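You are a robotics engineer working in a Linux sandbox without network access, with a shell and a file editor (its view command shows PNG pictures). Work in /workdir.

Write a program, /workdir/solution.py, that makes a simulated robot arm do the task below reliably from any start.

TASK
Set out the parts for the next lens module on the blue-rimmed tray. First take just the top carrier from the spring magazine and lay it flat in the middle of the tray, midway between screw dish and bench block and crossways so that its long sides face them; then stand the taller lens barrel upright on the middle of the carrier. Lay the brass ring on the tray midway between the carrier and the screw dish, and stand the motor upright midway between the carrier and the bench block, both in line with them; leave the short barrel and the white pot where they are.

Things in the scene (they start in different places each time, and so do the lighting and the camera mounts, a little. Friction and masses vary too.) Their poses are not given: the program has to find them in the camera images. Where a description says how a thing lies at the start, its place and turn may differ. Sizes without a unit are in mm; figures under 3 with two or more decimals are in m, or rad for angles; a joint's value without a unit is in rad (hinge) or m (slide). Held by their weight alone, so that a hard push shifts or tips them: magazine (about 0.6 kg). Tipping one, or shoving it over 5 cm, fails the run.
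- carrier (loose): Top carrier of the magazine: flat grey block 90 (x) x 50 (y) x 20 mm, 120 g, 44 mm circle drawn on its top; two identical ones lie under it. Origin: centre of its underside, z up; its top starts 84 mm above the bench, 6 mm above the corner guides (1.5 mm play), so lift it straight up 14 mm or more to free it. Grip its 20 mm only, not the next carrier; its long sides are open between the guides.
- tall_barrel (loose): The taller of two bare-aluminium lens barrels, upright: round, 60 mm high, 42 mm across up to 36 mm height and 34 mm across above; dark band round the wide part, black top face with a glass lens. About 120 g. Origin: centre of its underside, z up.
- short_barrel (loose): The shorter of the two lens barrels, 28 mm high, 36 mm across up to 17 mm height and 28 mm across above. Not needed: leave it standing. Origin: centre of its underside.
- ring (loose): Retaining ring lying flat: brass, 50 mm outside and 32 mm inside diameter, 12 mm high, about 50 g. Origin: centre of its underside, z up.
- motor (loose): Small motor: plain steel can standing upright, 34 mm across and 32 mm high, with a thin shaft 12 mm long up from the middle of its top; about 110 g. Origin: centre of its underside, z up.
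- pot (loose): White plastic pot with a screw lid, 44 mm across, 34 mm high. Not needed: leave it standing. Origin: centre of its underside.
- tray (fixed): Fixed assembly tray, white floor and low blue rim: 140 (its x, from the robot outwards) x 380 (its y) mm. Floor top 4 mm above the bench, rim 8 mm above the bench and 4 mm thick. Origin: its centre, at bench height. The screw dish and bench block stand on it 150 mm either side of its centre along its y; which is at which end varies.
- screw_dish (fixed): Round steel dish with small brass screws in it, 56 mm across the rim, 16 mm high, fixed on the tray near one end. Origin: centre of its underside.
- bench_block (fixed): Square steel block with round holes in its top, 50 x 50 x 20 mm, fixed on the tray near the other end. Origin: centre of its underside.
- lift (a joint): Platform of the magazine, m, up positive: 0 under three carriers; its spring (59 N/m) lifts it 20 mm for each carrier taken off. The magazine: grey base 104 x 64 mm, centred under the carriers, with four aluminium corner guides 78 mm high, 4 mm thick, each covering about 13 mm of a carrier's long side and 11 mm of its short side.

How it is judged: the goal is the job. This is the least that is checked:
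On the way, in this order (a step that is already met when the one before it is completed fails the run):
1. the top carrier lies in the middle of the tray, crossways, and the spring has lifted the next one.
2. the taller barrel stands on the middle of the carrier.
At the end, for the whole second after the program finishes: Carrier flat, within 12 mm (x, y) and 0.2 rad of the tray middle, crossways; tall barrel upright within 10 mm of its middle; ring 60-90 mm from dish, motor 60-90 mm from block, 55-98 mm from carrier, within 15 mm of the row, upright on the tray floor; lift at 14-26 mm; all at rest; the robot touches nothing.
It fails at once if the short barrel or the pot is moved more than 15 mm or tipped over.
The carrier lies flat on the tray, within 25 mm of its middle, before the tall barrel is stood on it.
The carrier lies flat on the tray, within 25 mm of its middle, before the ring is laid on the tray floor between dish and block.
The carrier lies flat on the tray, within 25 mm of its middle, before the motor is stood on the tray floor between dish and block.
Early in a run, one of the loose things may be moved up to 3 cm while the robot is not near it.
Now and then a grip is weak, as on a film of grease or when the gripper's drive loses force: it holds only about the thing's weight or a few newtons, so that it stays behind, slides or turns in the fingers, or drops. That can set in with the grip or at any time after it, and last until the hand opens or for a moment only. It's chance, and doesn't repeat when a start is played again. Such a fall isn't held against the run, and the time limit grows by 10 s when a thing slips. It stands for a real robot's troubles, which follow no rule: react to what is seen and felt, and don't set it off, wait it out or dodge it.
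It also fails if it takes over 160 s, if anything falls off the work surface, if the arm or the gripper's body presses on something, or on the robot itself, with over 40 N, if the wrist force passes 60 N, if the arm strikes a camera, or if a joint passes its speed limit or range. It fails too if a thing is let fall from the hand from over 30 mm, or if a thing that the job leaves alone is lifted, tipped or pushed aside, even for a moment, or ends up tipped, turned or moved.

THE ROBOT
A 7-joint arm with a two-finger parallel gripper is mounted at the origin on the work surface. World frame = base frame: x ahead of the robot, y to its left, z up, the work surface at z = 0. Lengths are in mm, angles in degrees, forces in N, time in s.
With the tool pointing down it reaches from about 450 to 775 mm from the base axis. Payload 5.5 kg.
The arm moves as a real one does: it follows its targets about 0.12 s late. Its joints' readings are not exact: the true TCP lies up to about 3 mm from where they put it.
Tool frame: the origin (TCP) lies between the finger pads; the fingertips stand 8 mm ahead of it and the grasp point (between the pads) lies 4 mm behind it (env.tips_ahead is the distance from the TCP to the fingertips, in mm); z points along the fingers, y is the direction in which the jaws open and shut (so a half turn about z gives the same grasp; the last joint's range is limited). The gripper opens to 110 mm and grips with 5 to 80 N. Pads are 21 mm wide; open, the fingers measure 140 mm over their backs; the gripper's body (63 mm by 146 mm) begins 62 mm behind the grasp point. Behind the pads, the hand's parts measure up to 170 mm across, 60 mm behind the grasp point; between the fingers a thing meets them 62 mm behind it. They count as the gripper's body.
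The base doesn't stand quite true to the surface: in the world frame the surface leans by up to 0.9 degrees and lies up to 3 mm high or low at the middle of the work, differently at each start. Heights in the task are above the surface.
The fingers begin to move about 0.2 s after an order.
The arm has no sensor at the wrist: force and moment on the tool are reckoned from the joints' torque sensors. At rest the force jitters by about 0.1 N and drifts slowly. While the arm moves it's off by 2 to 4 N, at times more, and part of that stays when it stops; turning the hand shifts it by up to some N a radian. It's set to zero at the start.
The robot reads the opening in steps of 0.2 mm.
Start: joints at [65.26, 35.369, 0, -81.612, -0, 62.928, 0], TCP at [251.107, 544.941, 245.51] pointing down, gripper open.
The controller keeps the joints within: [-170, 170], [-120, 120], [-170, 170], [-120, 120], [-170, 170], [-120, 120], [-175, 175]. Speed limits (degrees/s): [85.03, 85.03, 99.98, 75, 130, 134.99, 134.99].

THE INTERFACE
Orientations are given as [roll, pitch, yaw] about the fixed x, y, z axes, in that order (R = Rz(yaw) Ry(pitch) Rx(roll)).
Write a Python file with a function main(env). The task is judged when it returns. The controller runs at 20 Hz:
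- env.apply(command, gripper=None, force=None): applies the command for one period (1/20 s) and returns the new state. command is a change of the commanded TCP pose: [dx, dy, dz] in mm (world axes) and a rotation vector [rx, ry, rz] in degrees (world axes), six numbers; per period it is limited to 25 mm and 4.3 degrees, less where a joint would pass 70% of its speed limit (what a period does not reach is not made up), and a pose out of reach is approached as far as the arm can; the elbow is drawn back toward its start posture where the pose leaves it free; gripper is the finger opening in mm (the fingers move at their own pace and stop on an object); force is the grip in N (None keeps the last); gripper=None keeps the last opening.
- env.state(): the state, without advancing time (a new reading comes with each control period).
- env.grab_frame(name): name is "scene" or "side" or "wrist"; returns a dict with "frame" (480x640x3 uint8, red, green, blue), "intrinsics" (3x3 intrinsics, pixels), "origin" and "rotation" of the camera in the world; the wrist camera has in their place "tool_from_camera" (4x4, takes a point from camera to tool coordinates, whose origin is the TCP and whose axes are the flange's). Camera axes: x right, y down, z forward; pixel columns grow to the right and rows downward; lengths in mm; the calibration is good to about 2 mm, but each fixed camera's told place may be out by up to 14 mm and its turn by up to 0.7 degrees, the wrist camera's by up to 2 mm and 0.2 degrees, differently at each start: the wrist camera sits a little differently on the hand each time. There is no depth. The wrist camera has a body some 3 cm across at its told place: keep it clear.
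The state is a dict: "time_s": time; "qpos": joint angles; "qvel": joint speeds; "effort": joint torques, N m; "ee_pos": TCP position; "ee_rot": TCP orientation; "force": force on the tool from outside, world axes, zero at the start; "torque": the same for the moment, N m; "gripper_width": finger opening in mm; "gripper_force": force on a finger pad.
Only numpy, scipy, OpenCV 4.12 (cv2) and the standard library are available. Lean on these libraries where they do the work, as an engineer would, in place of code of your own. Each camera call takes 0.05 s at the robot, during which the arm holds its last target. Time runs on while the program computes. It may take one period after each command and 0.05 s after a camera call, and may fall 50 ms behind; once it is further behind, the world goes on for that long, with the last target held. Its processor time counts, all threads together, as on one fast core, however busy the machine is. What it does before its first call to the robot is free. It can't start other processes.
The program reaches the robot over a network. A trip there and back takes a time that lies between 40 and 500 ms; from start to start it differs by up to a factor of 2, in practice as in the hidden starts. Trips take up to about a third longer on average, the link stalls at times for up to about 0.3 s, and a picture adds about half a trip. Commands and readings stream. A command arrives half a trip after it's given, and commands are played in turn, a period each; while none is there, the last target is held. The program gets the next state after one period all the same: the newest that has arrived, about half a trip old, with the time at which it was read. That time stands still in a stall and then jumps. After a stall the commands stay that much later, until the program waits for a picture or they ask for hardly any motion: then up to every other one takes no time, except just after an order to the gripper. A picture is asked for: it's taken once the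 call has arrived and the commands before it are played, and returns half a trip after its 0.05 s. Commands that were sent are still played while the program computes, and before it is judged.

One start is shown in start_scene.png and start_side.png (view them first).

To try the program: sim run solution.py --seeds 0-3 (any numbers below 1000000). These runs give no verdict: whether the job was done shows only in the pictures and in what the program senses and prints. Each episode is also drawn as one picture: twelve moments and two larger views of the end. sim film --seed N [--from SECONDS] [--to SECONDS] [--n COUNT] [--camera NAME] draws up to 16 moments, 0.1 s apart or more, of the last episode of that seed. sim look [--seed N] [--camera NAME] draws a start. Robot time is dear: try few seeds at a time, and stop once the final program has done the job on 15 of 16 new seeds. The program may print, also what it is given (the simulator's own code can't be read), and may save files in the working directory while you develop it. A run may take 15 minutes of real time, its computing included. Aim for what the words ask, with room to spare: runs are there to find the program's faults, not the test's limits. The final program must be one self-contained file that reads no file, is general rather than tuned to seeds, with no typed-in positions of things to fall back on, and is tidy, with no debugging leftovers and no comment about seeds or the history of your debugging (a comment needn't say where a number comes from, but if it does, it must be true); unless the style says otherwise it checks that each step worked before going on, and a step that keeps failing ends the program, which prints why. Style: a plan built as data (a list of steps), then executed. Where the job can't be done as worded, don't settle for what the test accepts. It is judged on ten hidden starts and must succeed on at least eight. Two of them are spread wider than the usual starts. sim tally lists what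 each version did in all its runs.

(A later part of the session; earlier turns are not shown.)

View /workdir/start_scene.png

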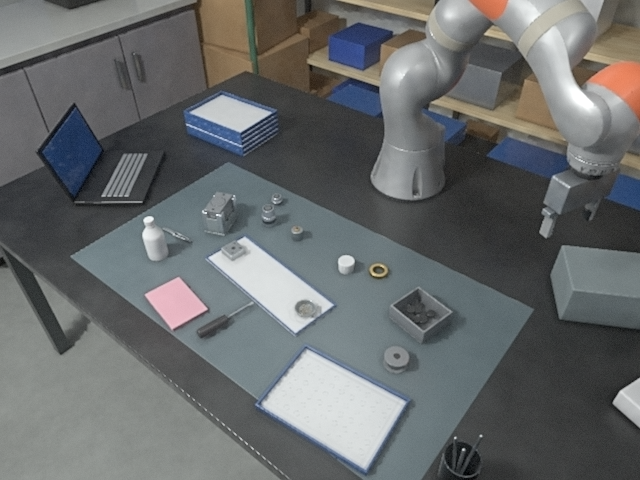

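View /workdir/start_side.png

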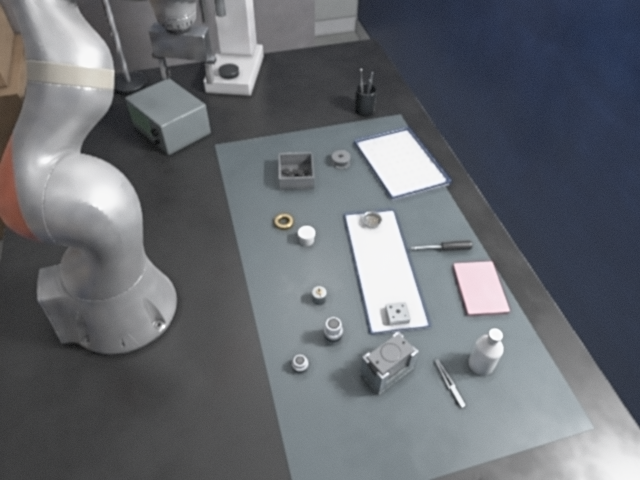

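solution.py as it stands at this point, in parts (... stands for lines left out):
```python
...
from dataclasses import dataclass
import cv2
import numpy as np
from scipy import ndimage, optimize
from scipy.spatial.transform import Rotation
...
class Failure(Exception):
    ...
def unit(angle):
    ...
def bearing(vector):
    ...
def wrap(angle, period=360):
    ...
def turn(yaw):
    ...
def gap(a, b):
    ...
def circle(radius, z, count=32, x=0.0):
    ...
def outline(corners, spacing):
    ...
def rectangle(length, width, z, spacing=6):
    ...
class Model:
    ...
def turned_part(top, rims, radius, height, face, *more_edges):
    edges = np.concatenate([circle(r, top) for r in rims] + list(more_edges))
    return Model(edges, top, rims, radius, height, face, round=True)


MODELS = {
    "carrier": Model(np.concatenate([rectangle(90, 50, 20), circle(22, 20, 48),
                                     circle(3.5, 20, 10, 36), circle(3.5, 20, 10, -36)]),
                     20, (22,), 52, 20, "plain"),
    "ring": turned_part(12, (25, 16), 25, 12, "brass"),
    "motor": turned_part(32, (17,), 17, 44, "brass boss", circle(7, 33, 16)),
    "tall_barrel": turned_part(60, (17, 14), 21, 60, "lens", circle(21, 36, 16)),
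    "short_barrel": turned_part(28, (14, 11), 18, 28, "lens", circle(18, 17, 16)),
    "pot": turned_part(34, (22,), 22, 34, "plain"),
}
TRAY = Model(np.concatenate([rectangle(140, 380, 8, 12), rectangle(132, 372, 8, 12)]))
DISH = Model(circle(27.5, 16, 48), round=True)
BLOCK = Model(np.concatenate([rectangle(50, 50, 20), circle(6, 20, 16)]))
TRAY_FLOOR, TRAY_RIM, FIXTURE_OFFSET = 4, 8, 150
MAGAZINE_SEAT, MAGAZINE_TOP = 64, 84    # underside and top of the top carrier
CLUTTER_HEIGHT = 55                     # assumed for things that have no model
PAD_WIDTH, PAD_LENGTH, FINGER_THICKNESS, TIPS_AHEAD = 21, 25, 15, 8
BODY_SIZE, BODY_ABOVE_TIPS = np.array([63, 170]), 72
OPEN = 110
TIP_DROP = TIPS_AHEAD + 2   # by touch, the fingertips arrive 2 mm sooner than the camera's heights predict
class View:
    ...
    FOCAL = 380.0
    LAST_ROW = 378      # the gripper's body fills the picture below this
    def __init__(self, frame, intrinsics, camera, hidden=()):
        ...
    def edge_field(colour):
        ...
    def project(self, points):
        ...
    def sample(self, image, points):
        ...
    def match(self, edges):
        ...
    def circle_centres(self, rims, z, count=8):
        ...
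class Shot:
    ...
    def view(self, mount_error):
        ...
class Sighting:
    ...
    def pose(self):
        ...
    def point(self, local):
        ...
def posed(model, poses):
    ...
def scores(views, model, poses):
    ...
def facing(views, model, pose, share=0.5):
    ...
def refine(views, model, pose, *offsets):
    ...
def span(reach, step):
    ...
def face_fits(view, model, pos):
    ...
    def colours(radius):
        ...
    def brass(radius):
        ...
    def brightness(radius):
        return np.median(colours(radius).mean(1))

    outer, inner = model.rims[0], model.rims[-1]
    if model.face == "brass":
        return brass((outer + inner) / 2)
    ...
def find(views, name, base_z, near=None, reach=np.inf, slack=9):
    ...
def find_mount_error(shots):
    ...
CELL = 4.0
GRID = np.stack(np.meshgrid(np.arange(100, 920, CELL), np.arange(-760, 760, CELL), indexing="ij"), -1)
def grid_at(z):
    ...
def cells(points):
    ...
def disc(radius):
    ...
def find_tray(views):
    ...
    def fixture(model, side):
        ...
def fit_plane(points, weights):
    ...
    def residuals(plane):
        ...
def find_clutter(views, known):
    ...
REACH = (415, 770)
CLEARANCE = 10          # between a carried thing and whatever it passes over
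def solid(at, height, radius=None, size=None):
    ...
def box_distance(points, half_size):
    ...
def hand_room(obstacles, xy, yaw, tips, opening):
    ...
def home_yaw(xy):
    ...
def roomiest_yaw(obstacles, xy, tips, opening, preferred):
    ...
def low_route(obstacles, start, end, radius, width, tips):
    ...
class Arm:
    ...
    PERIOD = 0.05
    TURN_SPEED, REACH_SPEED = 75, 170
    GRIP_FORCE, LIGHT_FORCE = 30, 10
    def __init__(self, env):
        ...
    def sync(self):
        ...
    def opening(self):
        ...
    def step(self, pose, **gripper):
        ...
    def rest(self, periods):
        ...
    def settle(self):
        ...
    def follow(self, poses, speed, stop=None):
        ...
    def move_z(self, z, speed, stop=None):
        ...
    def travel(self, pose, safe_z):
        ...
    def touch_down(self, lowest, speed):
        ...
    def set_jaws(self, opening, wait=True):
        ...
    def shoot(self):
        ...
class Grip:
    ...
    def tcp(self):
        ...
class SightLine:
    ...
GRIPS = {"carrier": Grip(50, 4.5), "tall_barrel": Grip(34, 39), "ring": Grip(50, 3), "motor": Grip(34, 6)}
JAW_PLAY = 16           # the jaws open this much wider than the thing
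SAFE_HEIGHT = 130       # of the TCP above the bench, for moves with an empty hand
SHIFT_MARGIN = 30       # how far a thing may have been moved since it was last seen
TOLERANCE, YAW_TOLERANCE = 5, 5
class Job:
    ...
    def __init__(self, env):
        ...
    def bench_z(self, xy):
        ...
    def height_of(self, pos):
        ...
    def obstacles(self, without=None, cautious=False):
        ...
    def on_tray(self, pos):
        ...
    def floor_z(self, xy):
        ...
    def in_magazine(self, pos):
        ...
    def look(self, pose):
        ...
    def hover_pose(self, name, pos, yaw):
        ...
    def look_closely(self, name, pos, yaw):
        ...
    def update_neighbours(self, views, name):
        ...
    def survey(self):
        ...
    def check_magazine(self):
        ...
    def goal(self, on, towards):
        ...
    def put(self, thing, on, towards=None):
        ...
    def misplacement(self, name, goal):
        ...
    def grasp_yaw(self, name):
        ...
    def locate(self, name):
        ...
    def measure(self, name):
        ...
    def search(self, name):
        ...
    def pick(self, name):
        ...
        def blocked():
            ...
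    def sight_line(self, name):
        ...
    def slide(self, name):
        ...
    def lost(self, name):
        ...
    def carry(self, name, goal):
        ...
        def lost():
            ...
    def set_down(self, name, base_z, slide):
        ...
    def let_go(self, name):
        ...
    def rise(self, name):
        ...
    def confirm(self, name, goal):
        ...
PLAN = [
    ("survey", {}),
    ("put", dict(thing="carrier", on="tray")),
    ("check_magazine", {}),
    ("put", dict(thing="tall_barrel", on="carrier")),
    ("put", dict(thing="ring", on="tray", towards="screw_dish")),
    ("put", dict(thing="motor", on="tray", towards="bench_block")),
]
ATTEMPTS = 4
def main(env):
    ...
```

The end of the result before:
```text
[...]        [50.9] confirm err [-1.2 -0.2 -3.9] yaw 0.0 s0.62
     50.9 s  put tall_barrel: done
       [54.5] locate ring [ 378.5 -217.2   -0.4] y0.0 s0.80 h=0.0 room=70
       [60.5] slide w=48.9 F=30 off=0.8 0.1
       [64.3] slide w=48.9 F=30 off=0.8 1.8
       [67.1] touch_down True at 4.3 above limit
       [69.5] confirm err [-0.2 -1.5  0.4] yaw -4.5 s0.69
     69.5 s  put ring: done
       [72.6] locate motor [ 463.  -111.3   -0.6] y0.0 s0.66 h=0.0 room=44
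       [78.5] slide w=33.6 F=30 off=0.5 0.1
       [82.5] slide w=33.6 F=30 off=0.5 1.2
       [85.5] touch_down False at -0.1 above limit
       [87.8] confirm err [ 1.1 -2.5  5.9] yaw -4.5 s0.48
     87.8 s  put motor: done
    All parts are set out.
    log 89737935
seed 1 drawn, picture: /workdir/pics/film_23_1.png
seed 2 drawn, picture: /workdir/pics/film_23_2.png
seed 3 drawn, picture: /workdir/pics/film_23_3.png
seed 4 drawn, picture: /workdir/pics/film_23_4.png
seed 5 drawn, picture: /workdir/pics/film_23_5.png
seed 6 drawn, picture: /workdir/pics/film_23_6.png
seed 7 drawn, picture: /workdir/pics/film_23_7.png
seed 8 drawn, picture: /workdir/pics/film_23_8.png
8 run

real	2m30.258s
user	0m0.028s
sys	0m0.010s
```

```bash
cd /workdir; cat > gf.py <<'E'
import pickle,glob,numpy as np,sys
for fn in sorted(glob.glob('logs/*.pk')):
    if len(sys.argv)>1 and not any(a in fn for a in sys.argv[1:]): continue
    L=pickle.load(open(fn,'rb'));S=np.array(L['st']);print(fn)
    last=-9;o=[]
    for r in S:
        if abs(r[12]-last)>2.5: o.append('%.2f:%.0f(w%.1f)'%(r[0],r[12],r[11]));last=r[12]
    print('  ',' '.join(o))
E
python3 gf.py; cat > mo.py <<'E'
from solution import *
import pickle,glob
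I=[]
for fn in sorted(glob.glob('logs/*.pk')):
    L=pickle.load(open(fn,'rb'))['shots']
    a=[s for t,s in L if 32<s['opening']<35][-3:]
    I.append(np.hstack([s['frame'][250:400,210:360] for s in a]+[cv2.resize(L[-1][1]['frame'][190:290,250:350],(150,150))]))
cv2.imwrite('m.png',cv2.resize(np.vstack([np.hstack(I[i:i+2]) for i in range(0,8,2)])[...,::-1],None,fx=1.6,fy=1.6))
E
python3 mo.py
```

View /workdir/m.png

View /workdir/pics/film_23_6.png

```text
logs/123014466.pk
   0.01:0(w110.6) 23.89:30(w49.9) 32.01:10(w49.9) 32.56:0(w56.6) 44.21:11(w33.2) 44.27:30(w32.9) 49.60:10(w33.2) 50.24:0(w36.3) 58.15:30(w48.9) 63.78:10(w49.4) 64.97:0(w52.3) 73.67:30(w33.6) 79.03:10(w33.9) 79.78:0(w41.9)
logs/124194116.pk
   0.00:0(w110.6) 25.31:30(w49.9) 32.98:10(w50.1) 34.07:0(w61.2) 45.42:30(w32.9) 50.85:10(w33.2) 52.14:0(w33.9) 60.88:30(w49.9) 67.79:10(w50.3) 69.13:0(w51.8) 77.78:30(w33.6) 77.97:22(w33.6) 78.03:8(w33.9) 81.20:0(w35.3) 88.72:30(w33.6) 89.89:8(w33.9) 90.30:30(w33.4) 91.91:10(w33.9) 93.21:0(w38.5) 100.72:30(w33.6) 108.97:10(w33.9) 110.72:0(w40.4)
logs/126761964.pk
   0.00:0(w110.6) 24.39:26(w49.9) 24.44:30(w49.9) 32.27:10(w49.9) 34.51:0(w58.1) 46.63:30(w32.9) 46.83:6(w33.4) 51.04:10(w33.2) 51.58:0(w33.6) 59.41:30(w32.9) 68.03:10(w33.2) 69.72:0(w41.6) 79.71:30(w49.1) 89.12:10(w49.4) 90.92:0(w54.4) 100.95:30(w33.6) 108.01:10(w33.9) 110.37:0(w41.9)
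logs/128140133.pk
   0.00:0(w110.6) 22.90:27(w49.9) 22.94:30(w49.9) 30.20:10(w50.1) 31.21:0(w53.0) 41.08:30(w32.9) 47.77:10(w33.2) 49.27:13(w33.2) 49.38:16(w33.4) 49.46:10(w33.4) 49.62:0(w38.0) 57.47:30(w48.9) 62.92:10(w49.4) 63.17:6(w48.6) 64.52:10(w48.9) 64.67:2(w48.9) 72.90:30(w33.6) 80.20:10(w33.9) 81.10:0(w34.4)
logs/128952322.pk
   0.00:0(w110.6) 23.48:28(w49.9) 31.68:10(w50.1) 32.68:0(w56.6) 44.04:30(w32.9) 49.38:10(w33.2) 50.37:0(w36.3) 58.73:30(w48.6) 66.15:10(w48.9) 67.70:0(w53.7) 75.82:30(w33.6) 78.90:10(w33.9) 80.65:0(w36.8) 87.72:30(w33.6) 87.92:17(w33.6) 87.97:7(w33.9) 90.45:10(w33.6) 90.96:0(w40.4) 97.91:30(w33.6) 103.42:10(w33.9) 104.91:0(w36.8)
logs/129292704.pk
   0.00:0(w110.6) 24.86:30(w49.9) 33.76:10(w49.9) 35.12:0(w54.7) 47.95:10(w33.2) 47.99:30(w32.9) 54.38:10(w33.2) 55.43:0(w41.6) 63.73:30(w49.6) 70.97:10(w50.1) 72.40:0(w51.8) 81.67:30(w33.6) 87.07:10(w33.9) 88.80:0(w36.8)
logs/131128986.pk
   0.00:0(w110.6) 22.01:30(w49.9) 30.24:10(w49.9) 31.38:0(w54.7) 42.59:30(w32.9) 47.58:10(w33.2) 48.79:0(w39.9) 56.31:30(w48.9) 56.51:19(w48.6) 62.46:10(w48.6) 64.36:0(w55.4) 73.50:30(w33.6) 81.34:10(w33.9) 82.89:0(w40.4)
logs/89737935.pk
   0.00:0(w110.6) 25.32:30(w49.9) 32.22:10(w49.9) 33.47:0(w56.6) 42.77:30(w32.9) 47.92:10(w33.2) 49.27:0(w38.0) 58.12:30(w49.1) 65.58:10(w49.4) 67.58:0(w60.3) 76.28:30(w33.6) 83.38:10(w33.9) 85.88:0(w35.3)
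```

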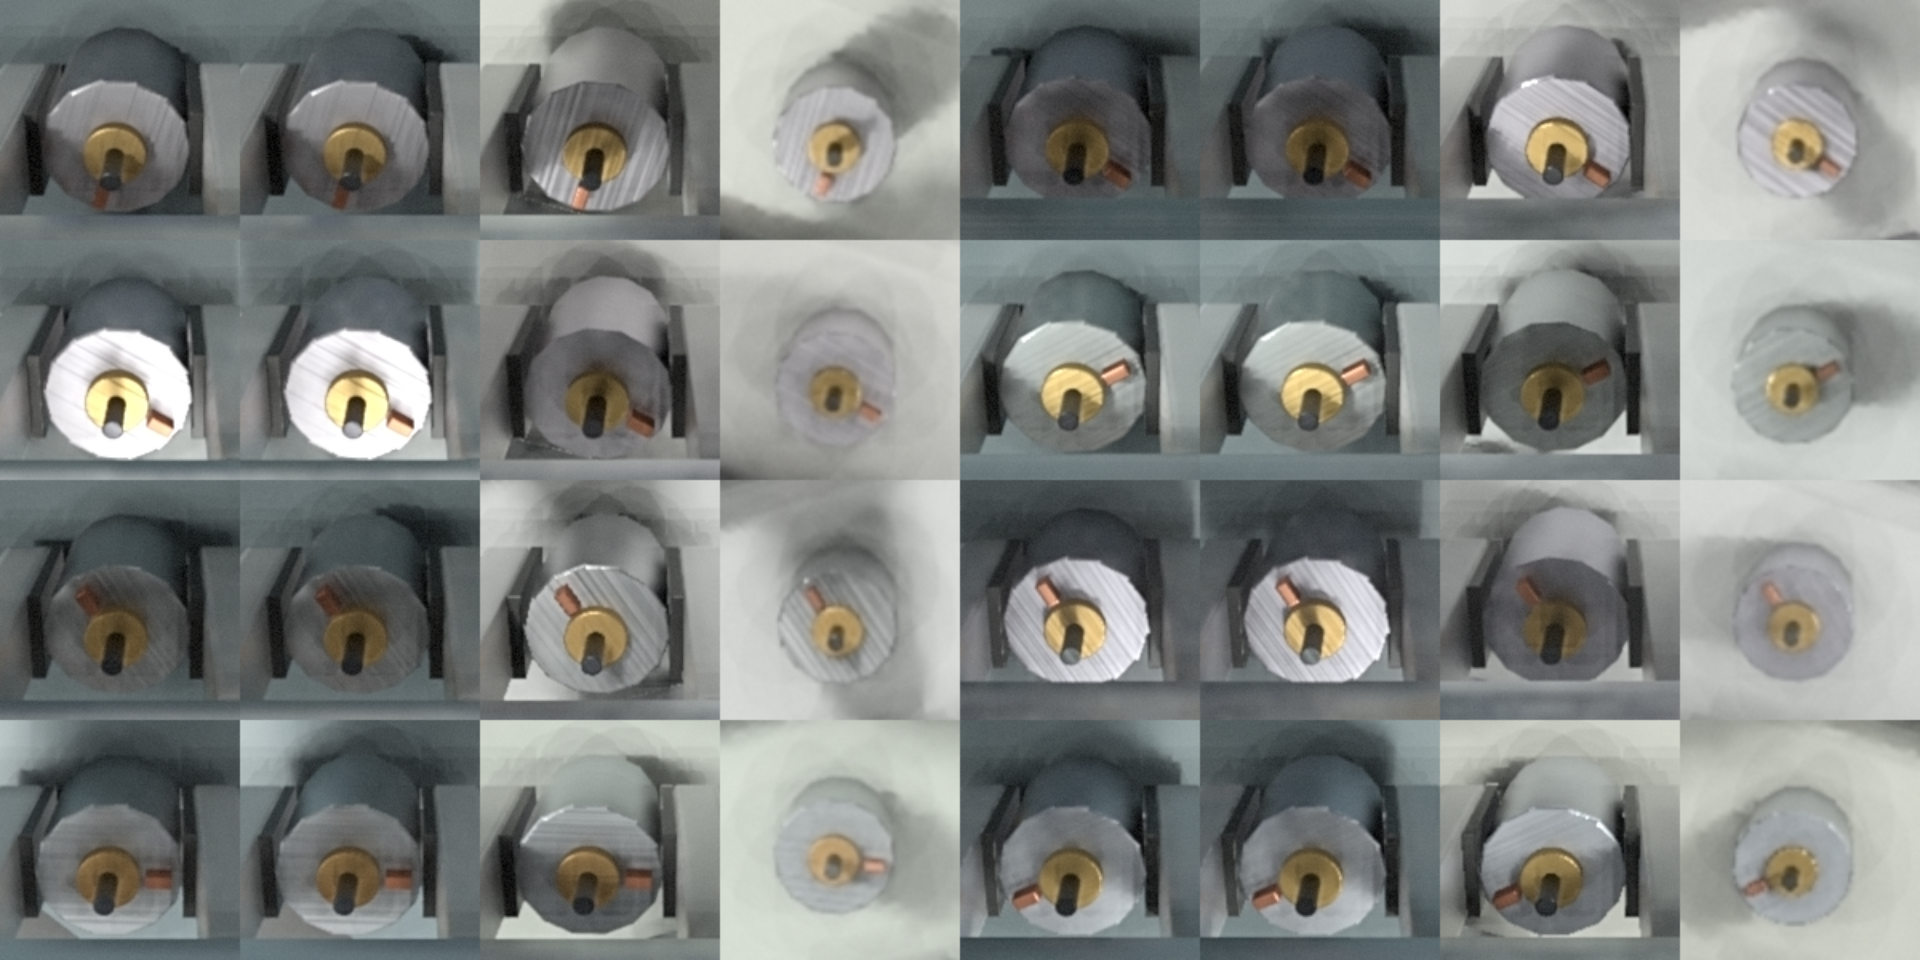

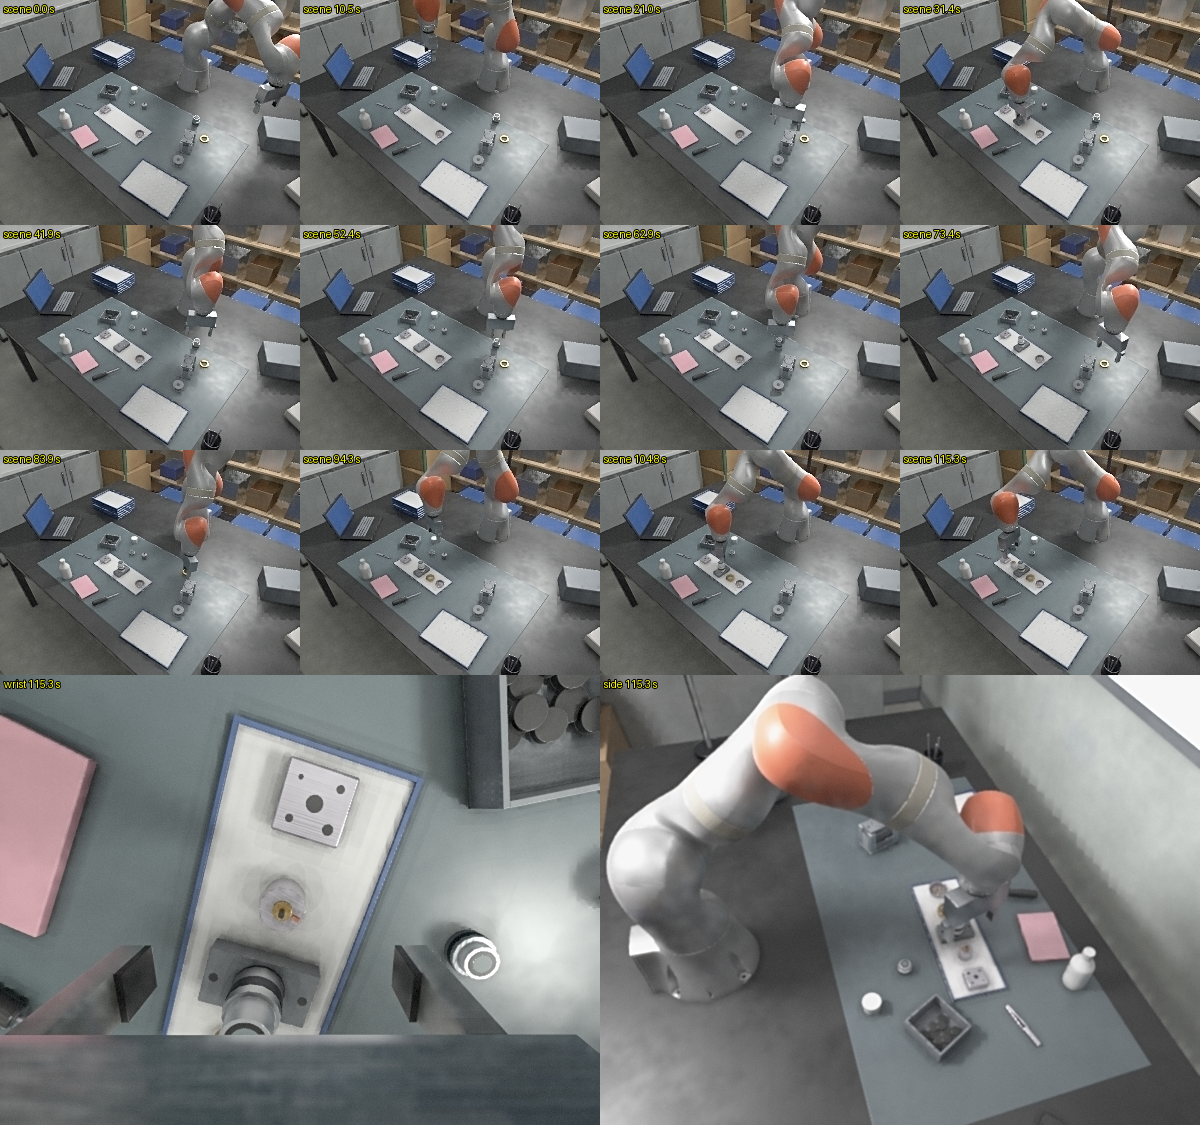

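```bash
cd /workdir; cat > js.py <<'E'
import pickle,glob,numpy as np
np.set_printoptions(precision=1,suppress=True,linewidth=200)
lim=np.array([85,85,100,75,130,135,135])
for fn in sorted(glob.glob('logs/*.pk')):
    L=pickle.load(open(fn,'rb'));S=np.array(L['st']);_,i=np.unique(S[:,0],return_index=True);S=S[i]
    v=np.abs(S[2:,13:]-S[:-2,13:])/(S[2:,:1]-S[:-2,:1])/lim;k,j=np.unravel_index(v.argmax(),v.shape)
    print(fn,'%.2f'%v.max(),'joint',j+1,S[k,:5],'q4min %.1f q7 %.0f %.0f'%(S[:,16].min(),S[:,19].min(),S[:,19].max()))
E
python3 js.py; cat > mt.py <<'E'
import solution as so
from solution import *
import pickle,glob
np.set_printoptions(precision=2,suppress=True,linewidth=200)
LG=[pickle.load(open(fn,'rb'))['shots'] for fn in sorted(glob.glob('logs/*.pk'))]
ME=[find_mount_error([Shot(**s) for t,s in L[:9]]) for L in LG]
ef=View.edge_field
for k in (0,1,2):
  A=np.array([[1/3,1/3,1/3],[k,0,-k],[-k/2,k,-k/2]])*[[1.73],[1],[1]]
  View.edge_field=staticmethod((lambda c:ef(cv2.transform(c,A))) if k else ef)
  D=[]
  for L,me in zip(LG,ME):
    a=[Shot(**s) for t,s in L if 32<s['opening']<35][-3:]+[Shot(**L[-1][1])]
    D.append([(s,s.view(me)) for s in a])
  for R,zb,nb,R0 in ((7,33,16,17),(7,33.5,48,17),(7,33.5,48,16.7),(6.7,33.5,48,16.7),(7.3,33.5,48,16.7)):
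    m=turned_part(32,(R0,),17,44,'brass boss',circle(R,zb,nb));o=[]
    for d in D:
      r=[]
      for s,v in d[:3]:
        pose=np.r_[s.tool[:3,3]-[0,0,16],0];f=refine([v],m,pose,span(6,1),span(6,1),np.arange(-18,6,1.5),[0])
        c,t=(np.array([v.origin-[0,0,32],f.pos])-pose[:3])@s.tool[:3,:3]*[1,1,-1];sl=(t[0]-c[0])/(t[2]-c[2]);r.append(((t[0]-sl*t[2])/sl,f.score,t[2]))
      s,v=d[3];p=np.r_[d[2][0].tool[:2,3],s.tool[2,3]-126,0];f=refine([v],m,p,span(3,1),span(3,1),span(4,2),[0])
      r=np.array(r);o.append([abs(r[1,0]-r[0,0]),abs(r[2,0]-r[0,0]),r[:,1].min(),r[:,2].mean(),f.score,abs(f.pos[2]-p[2])])
    o=np.array(o);print(k,R,zb,nb,R0,'mean',o.mean(0),'max',o.max(0)[[0,1,5]],'min',o.min(0)[[2,4]])
E
python3 mt.py
```

```text
logs/123014466.pk 0.50 joint 7 [ 68.3 435.   37.8 170.1 176.4] q4min -119.3 q7 -69 55
logs/124194116.pk 0.60 joint 7 [ 72.  540.9 106.1 170.6 214.5] q4min -115.5 q7 -80 46
logs/126761964.pk 0.56 joint 7 [  94.2  428.9 -153.4  176.5  168.7] q4min -119.9 q7 -43 73
logs/128140133.pk 0.66 joint 7 [  67.6  488.4 -169.1  167.6  144.3] q4min -110.5 q7 -22 89
logs/128952322.pk 0.48 joint 4 [ 70.3 599.4 -89.7 151.9 207.2] q4min -108.9 q7 -81 35
logs/129292704.pk 0.46 joint 7 [  76.2  432.1 -184.   178.1  166.3] q4min -112.3 q7 -79 73
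logs/131128986.pk 0.45 joint 4 [ 50.9 584.2 -45.5 156.9 174.3] q4min -114.0 q7 -91 69
logs/89737935.pk 0.60 joint 7 [  70.5  492.2 -136.5  163.7  154.5] q4min -115.8 q7 -17 87
0 7 33 16 17 mean [ 0.25  0.43  0.48 -1.26  0.53  4.85] max [0.93 1.39 9.67] min [0.38 0.45]
0 7 33.5 48 17 mean [0.1  0.5  0.48 2.72 0.54 5.22] max [0.22 1.72 9.06] min [0.36 0.48]
0 7 33.5 48 16.7 mean [0.32 0.75 0.47 3.12 0.54 3.22] max [2.09 2.24 7.33] min [0.36 0.49]
0 6.7 33.5 48 16.7 mean [0.15 0.57 0.47 5.51 0.53 3.67] max [0.97 1.66 9.85] min [0.37 0.46]
0 7.3 33.5 48 16.7 mean [ 0.06  0.81  0.45 -0.44  0.55  4.16] max [0.18 1.91 8.38] min [0.38 0.5 ]
1 7 33 16 17 mean [ 0.22  0.51  0.5  -1.44  0.54  4.2 ] max [0.86 1.36 9.06] min [0.4  0.46]
1 7 33.5 48 17 mean [0.06 0.43 0.52 2.79 0.57 3.81] max [0.3  1.6  8.76] min [0.41 0.51]
1 7 33.5 48 16.7 mean [0.08 0.4  0.51 3.08 0.58 2.9 ] max [0.25 1.83 7.14] min [0.41 0.51]
1 6.7 33.5 48 16.7 mean [0.17 0.57 0.51 6.2  0.57 3.16] max [0.73 1.67 9.65] min [0.42 0.5 ]
1 7.3 33.5 48 16.7 mean [ 0.06  0.79  0.49 -0.34  0.59  3.8 ] max [0.15 1.87 7.32] min [0.43 0.53]
2 7 33 16 17 mean [ 0.11  0.55  0.56 -1.23  0.6   3.95] max [0.27 1.34 8.99] min [0.47 0.5 ]
2 7 33.5 48 17 mean [0.03 0.32 0.6  3.29 0.66 3.45] max [0.1  1.59 7.34] min [0.53 0.59]
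2 7 33.5 48 16.7 mean [0.07 0.38 0.59 3.58 0.66 2.38] max [0.12 1.69 6.81] min [0.54 0.6 ]
2 6.7 33.5 48 16.7 mean [0.06 0.44 0.59 6.64 0.65 3.11] max [0.17 1.53 8.61] min [0.52 0.58]
2 7.3 33.5 48 16.7 mean [0.1  0.66 0.58 0.3  0.67 3.65] max [0.29 1.44 5.92] min [0.55 0.61]
```

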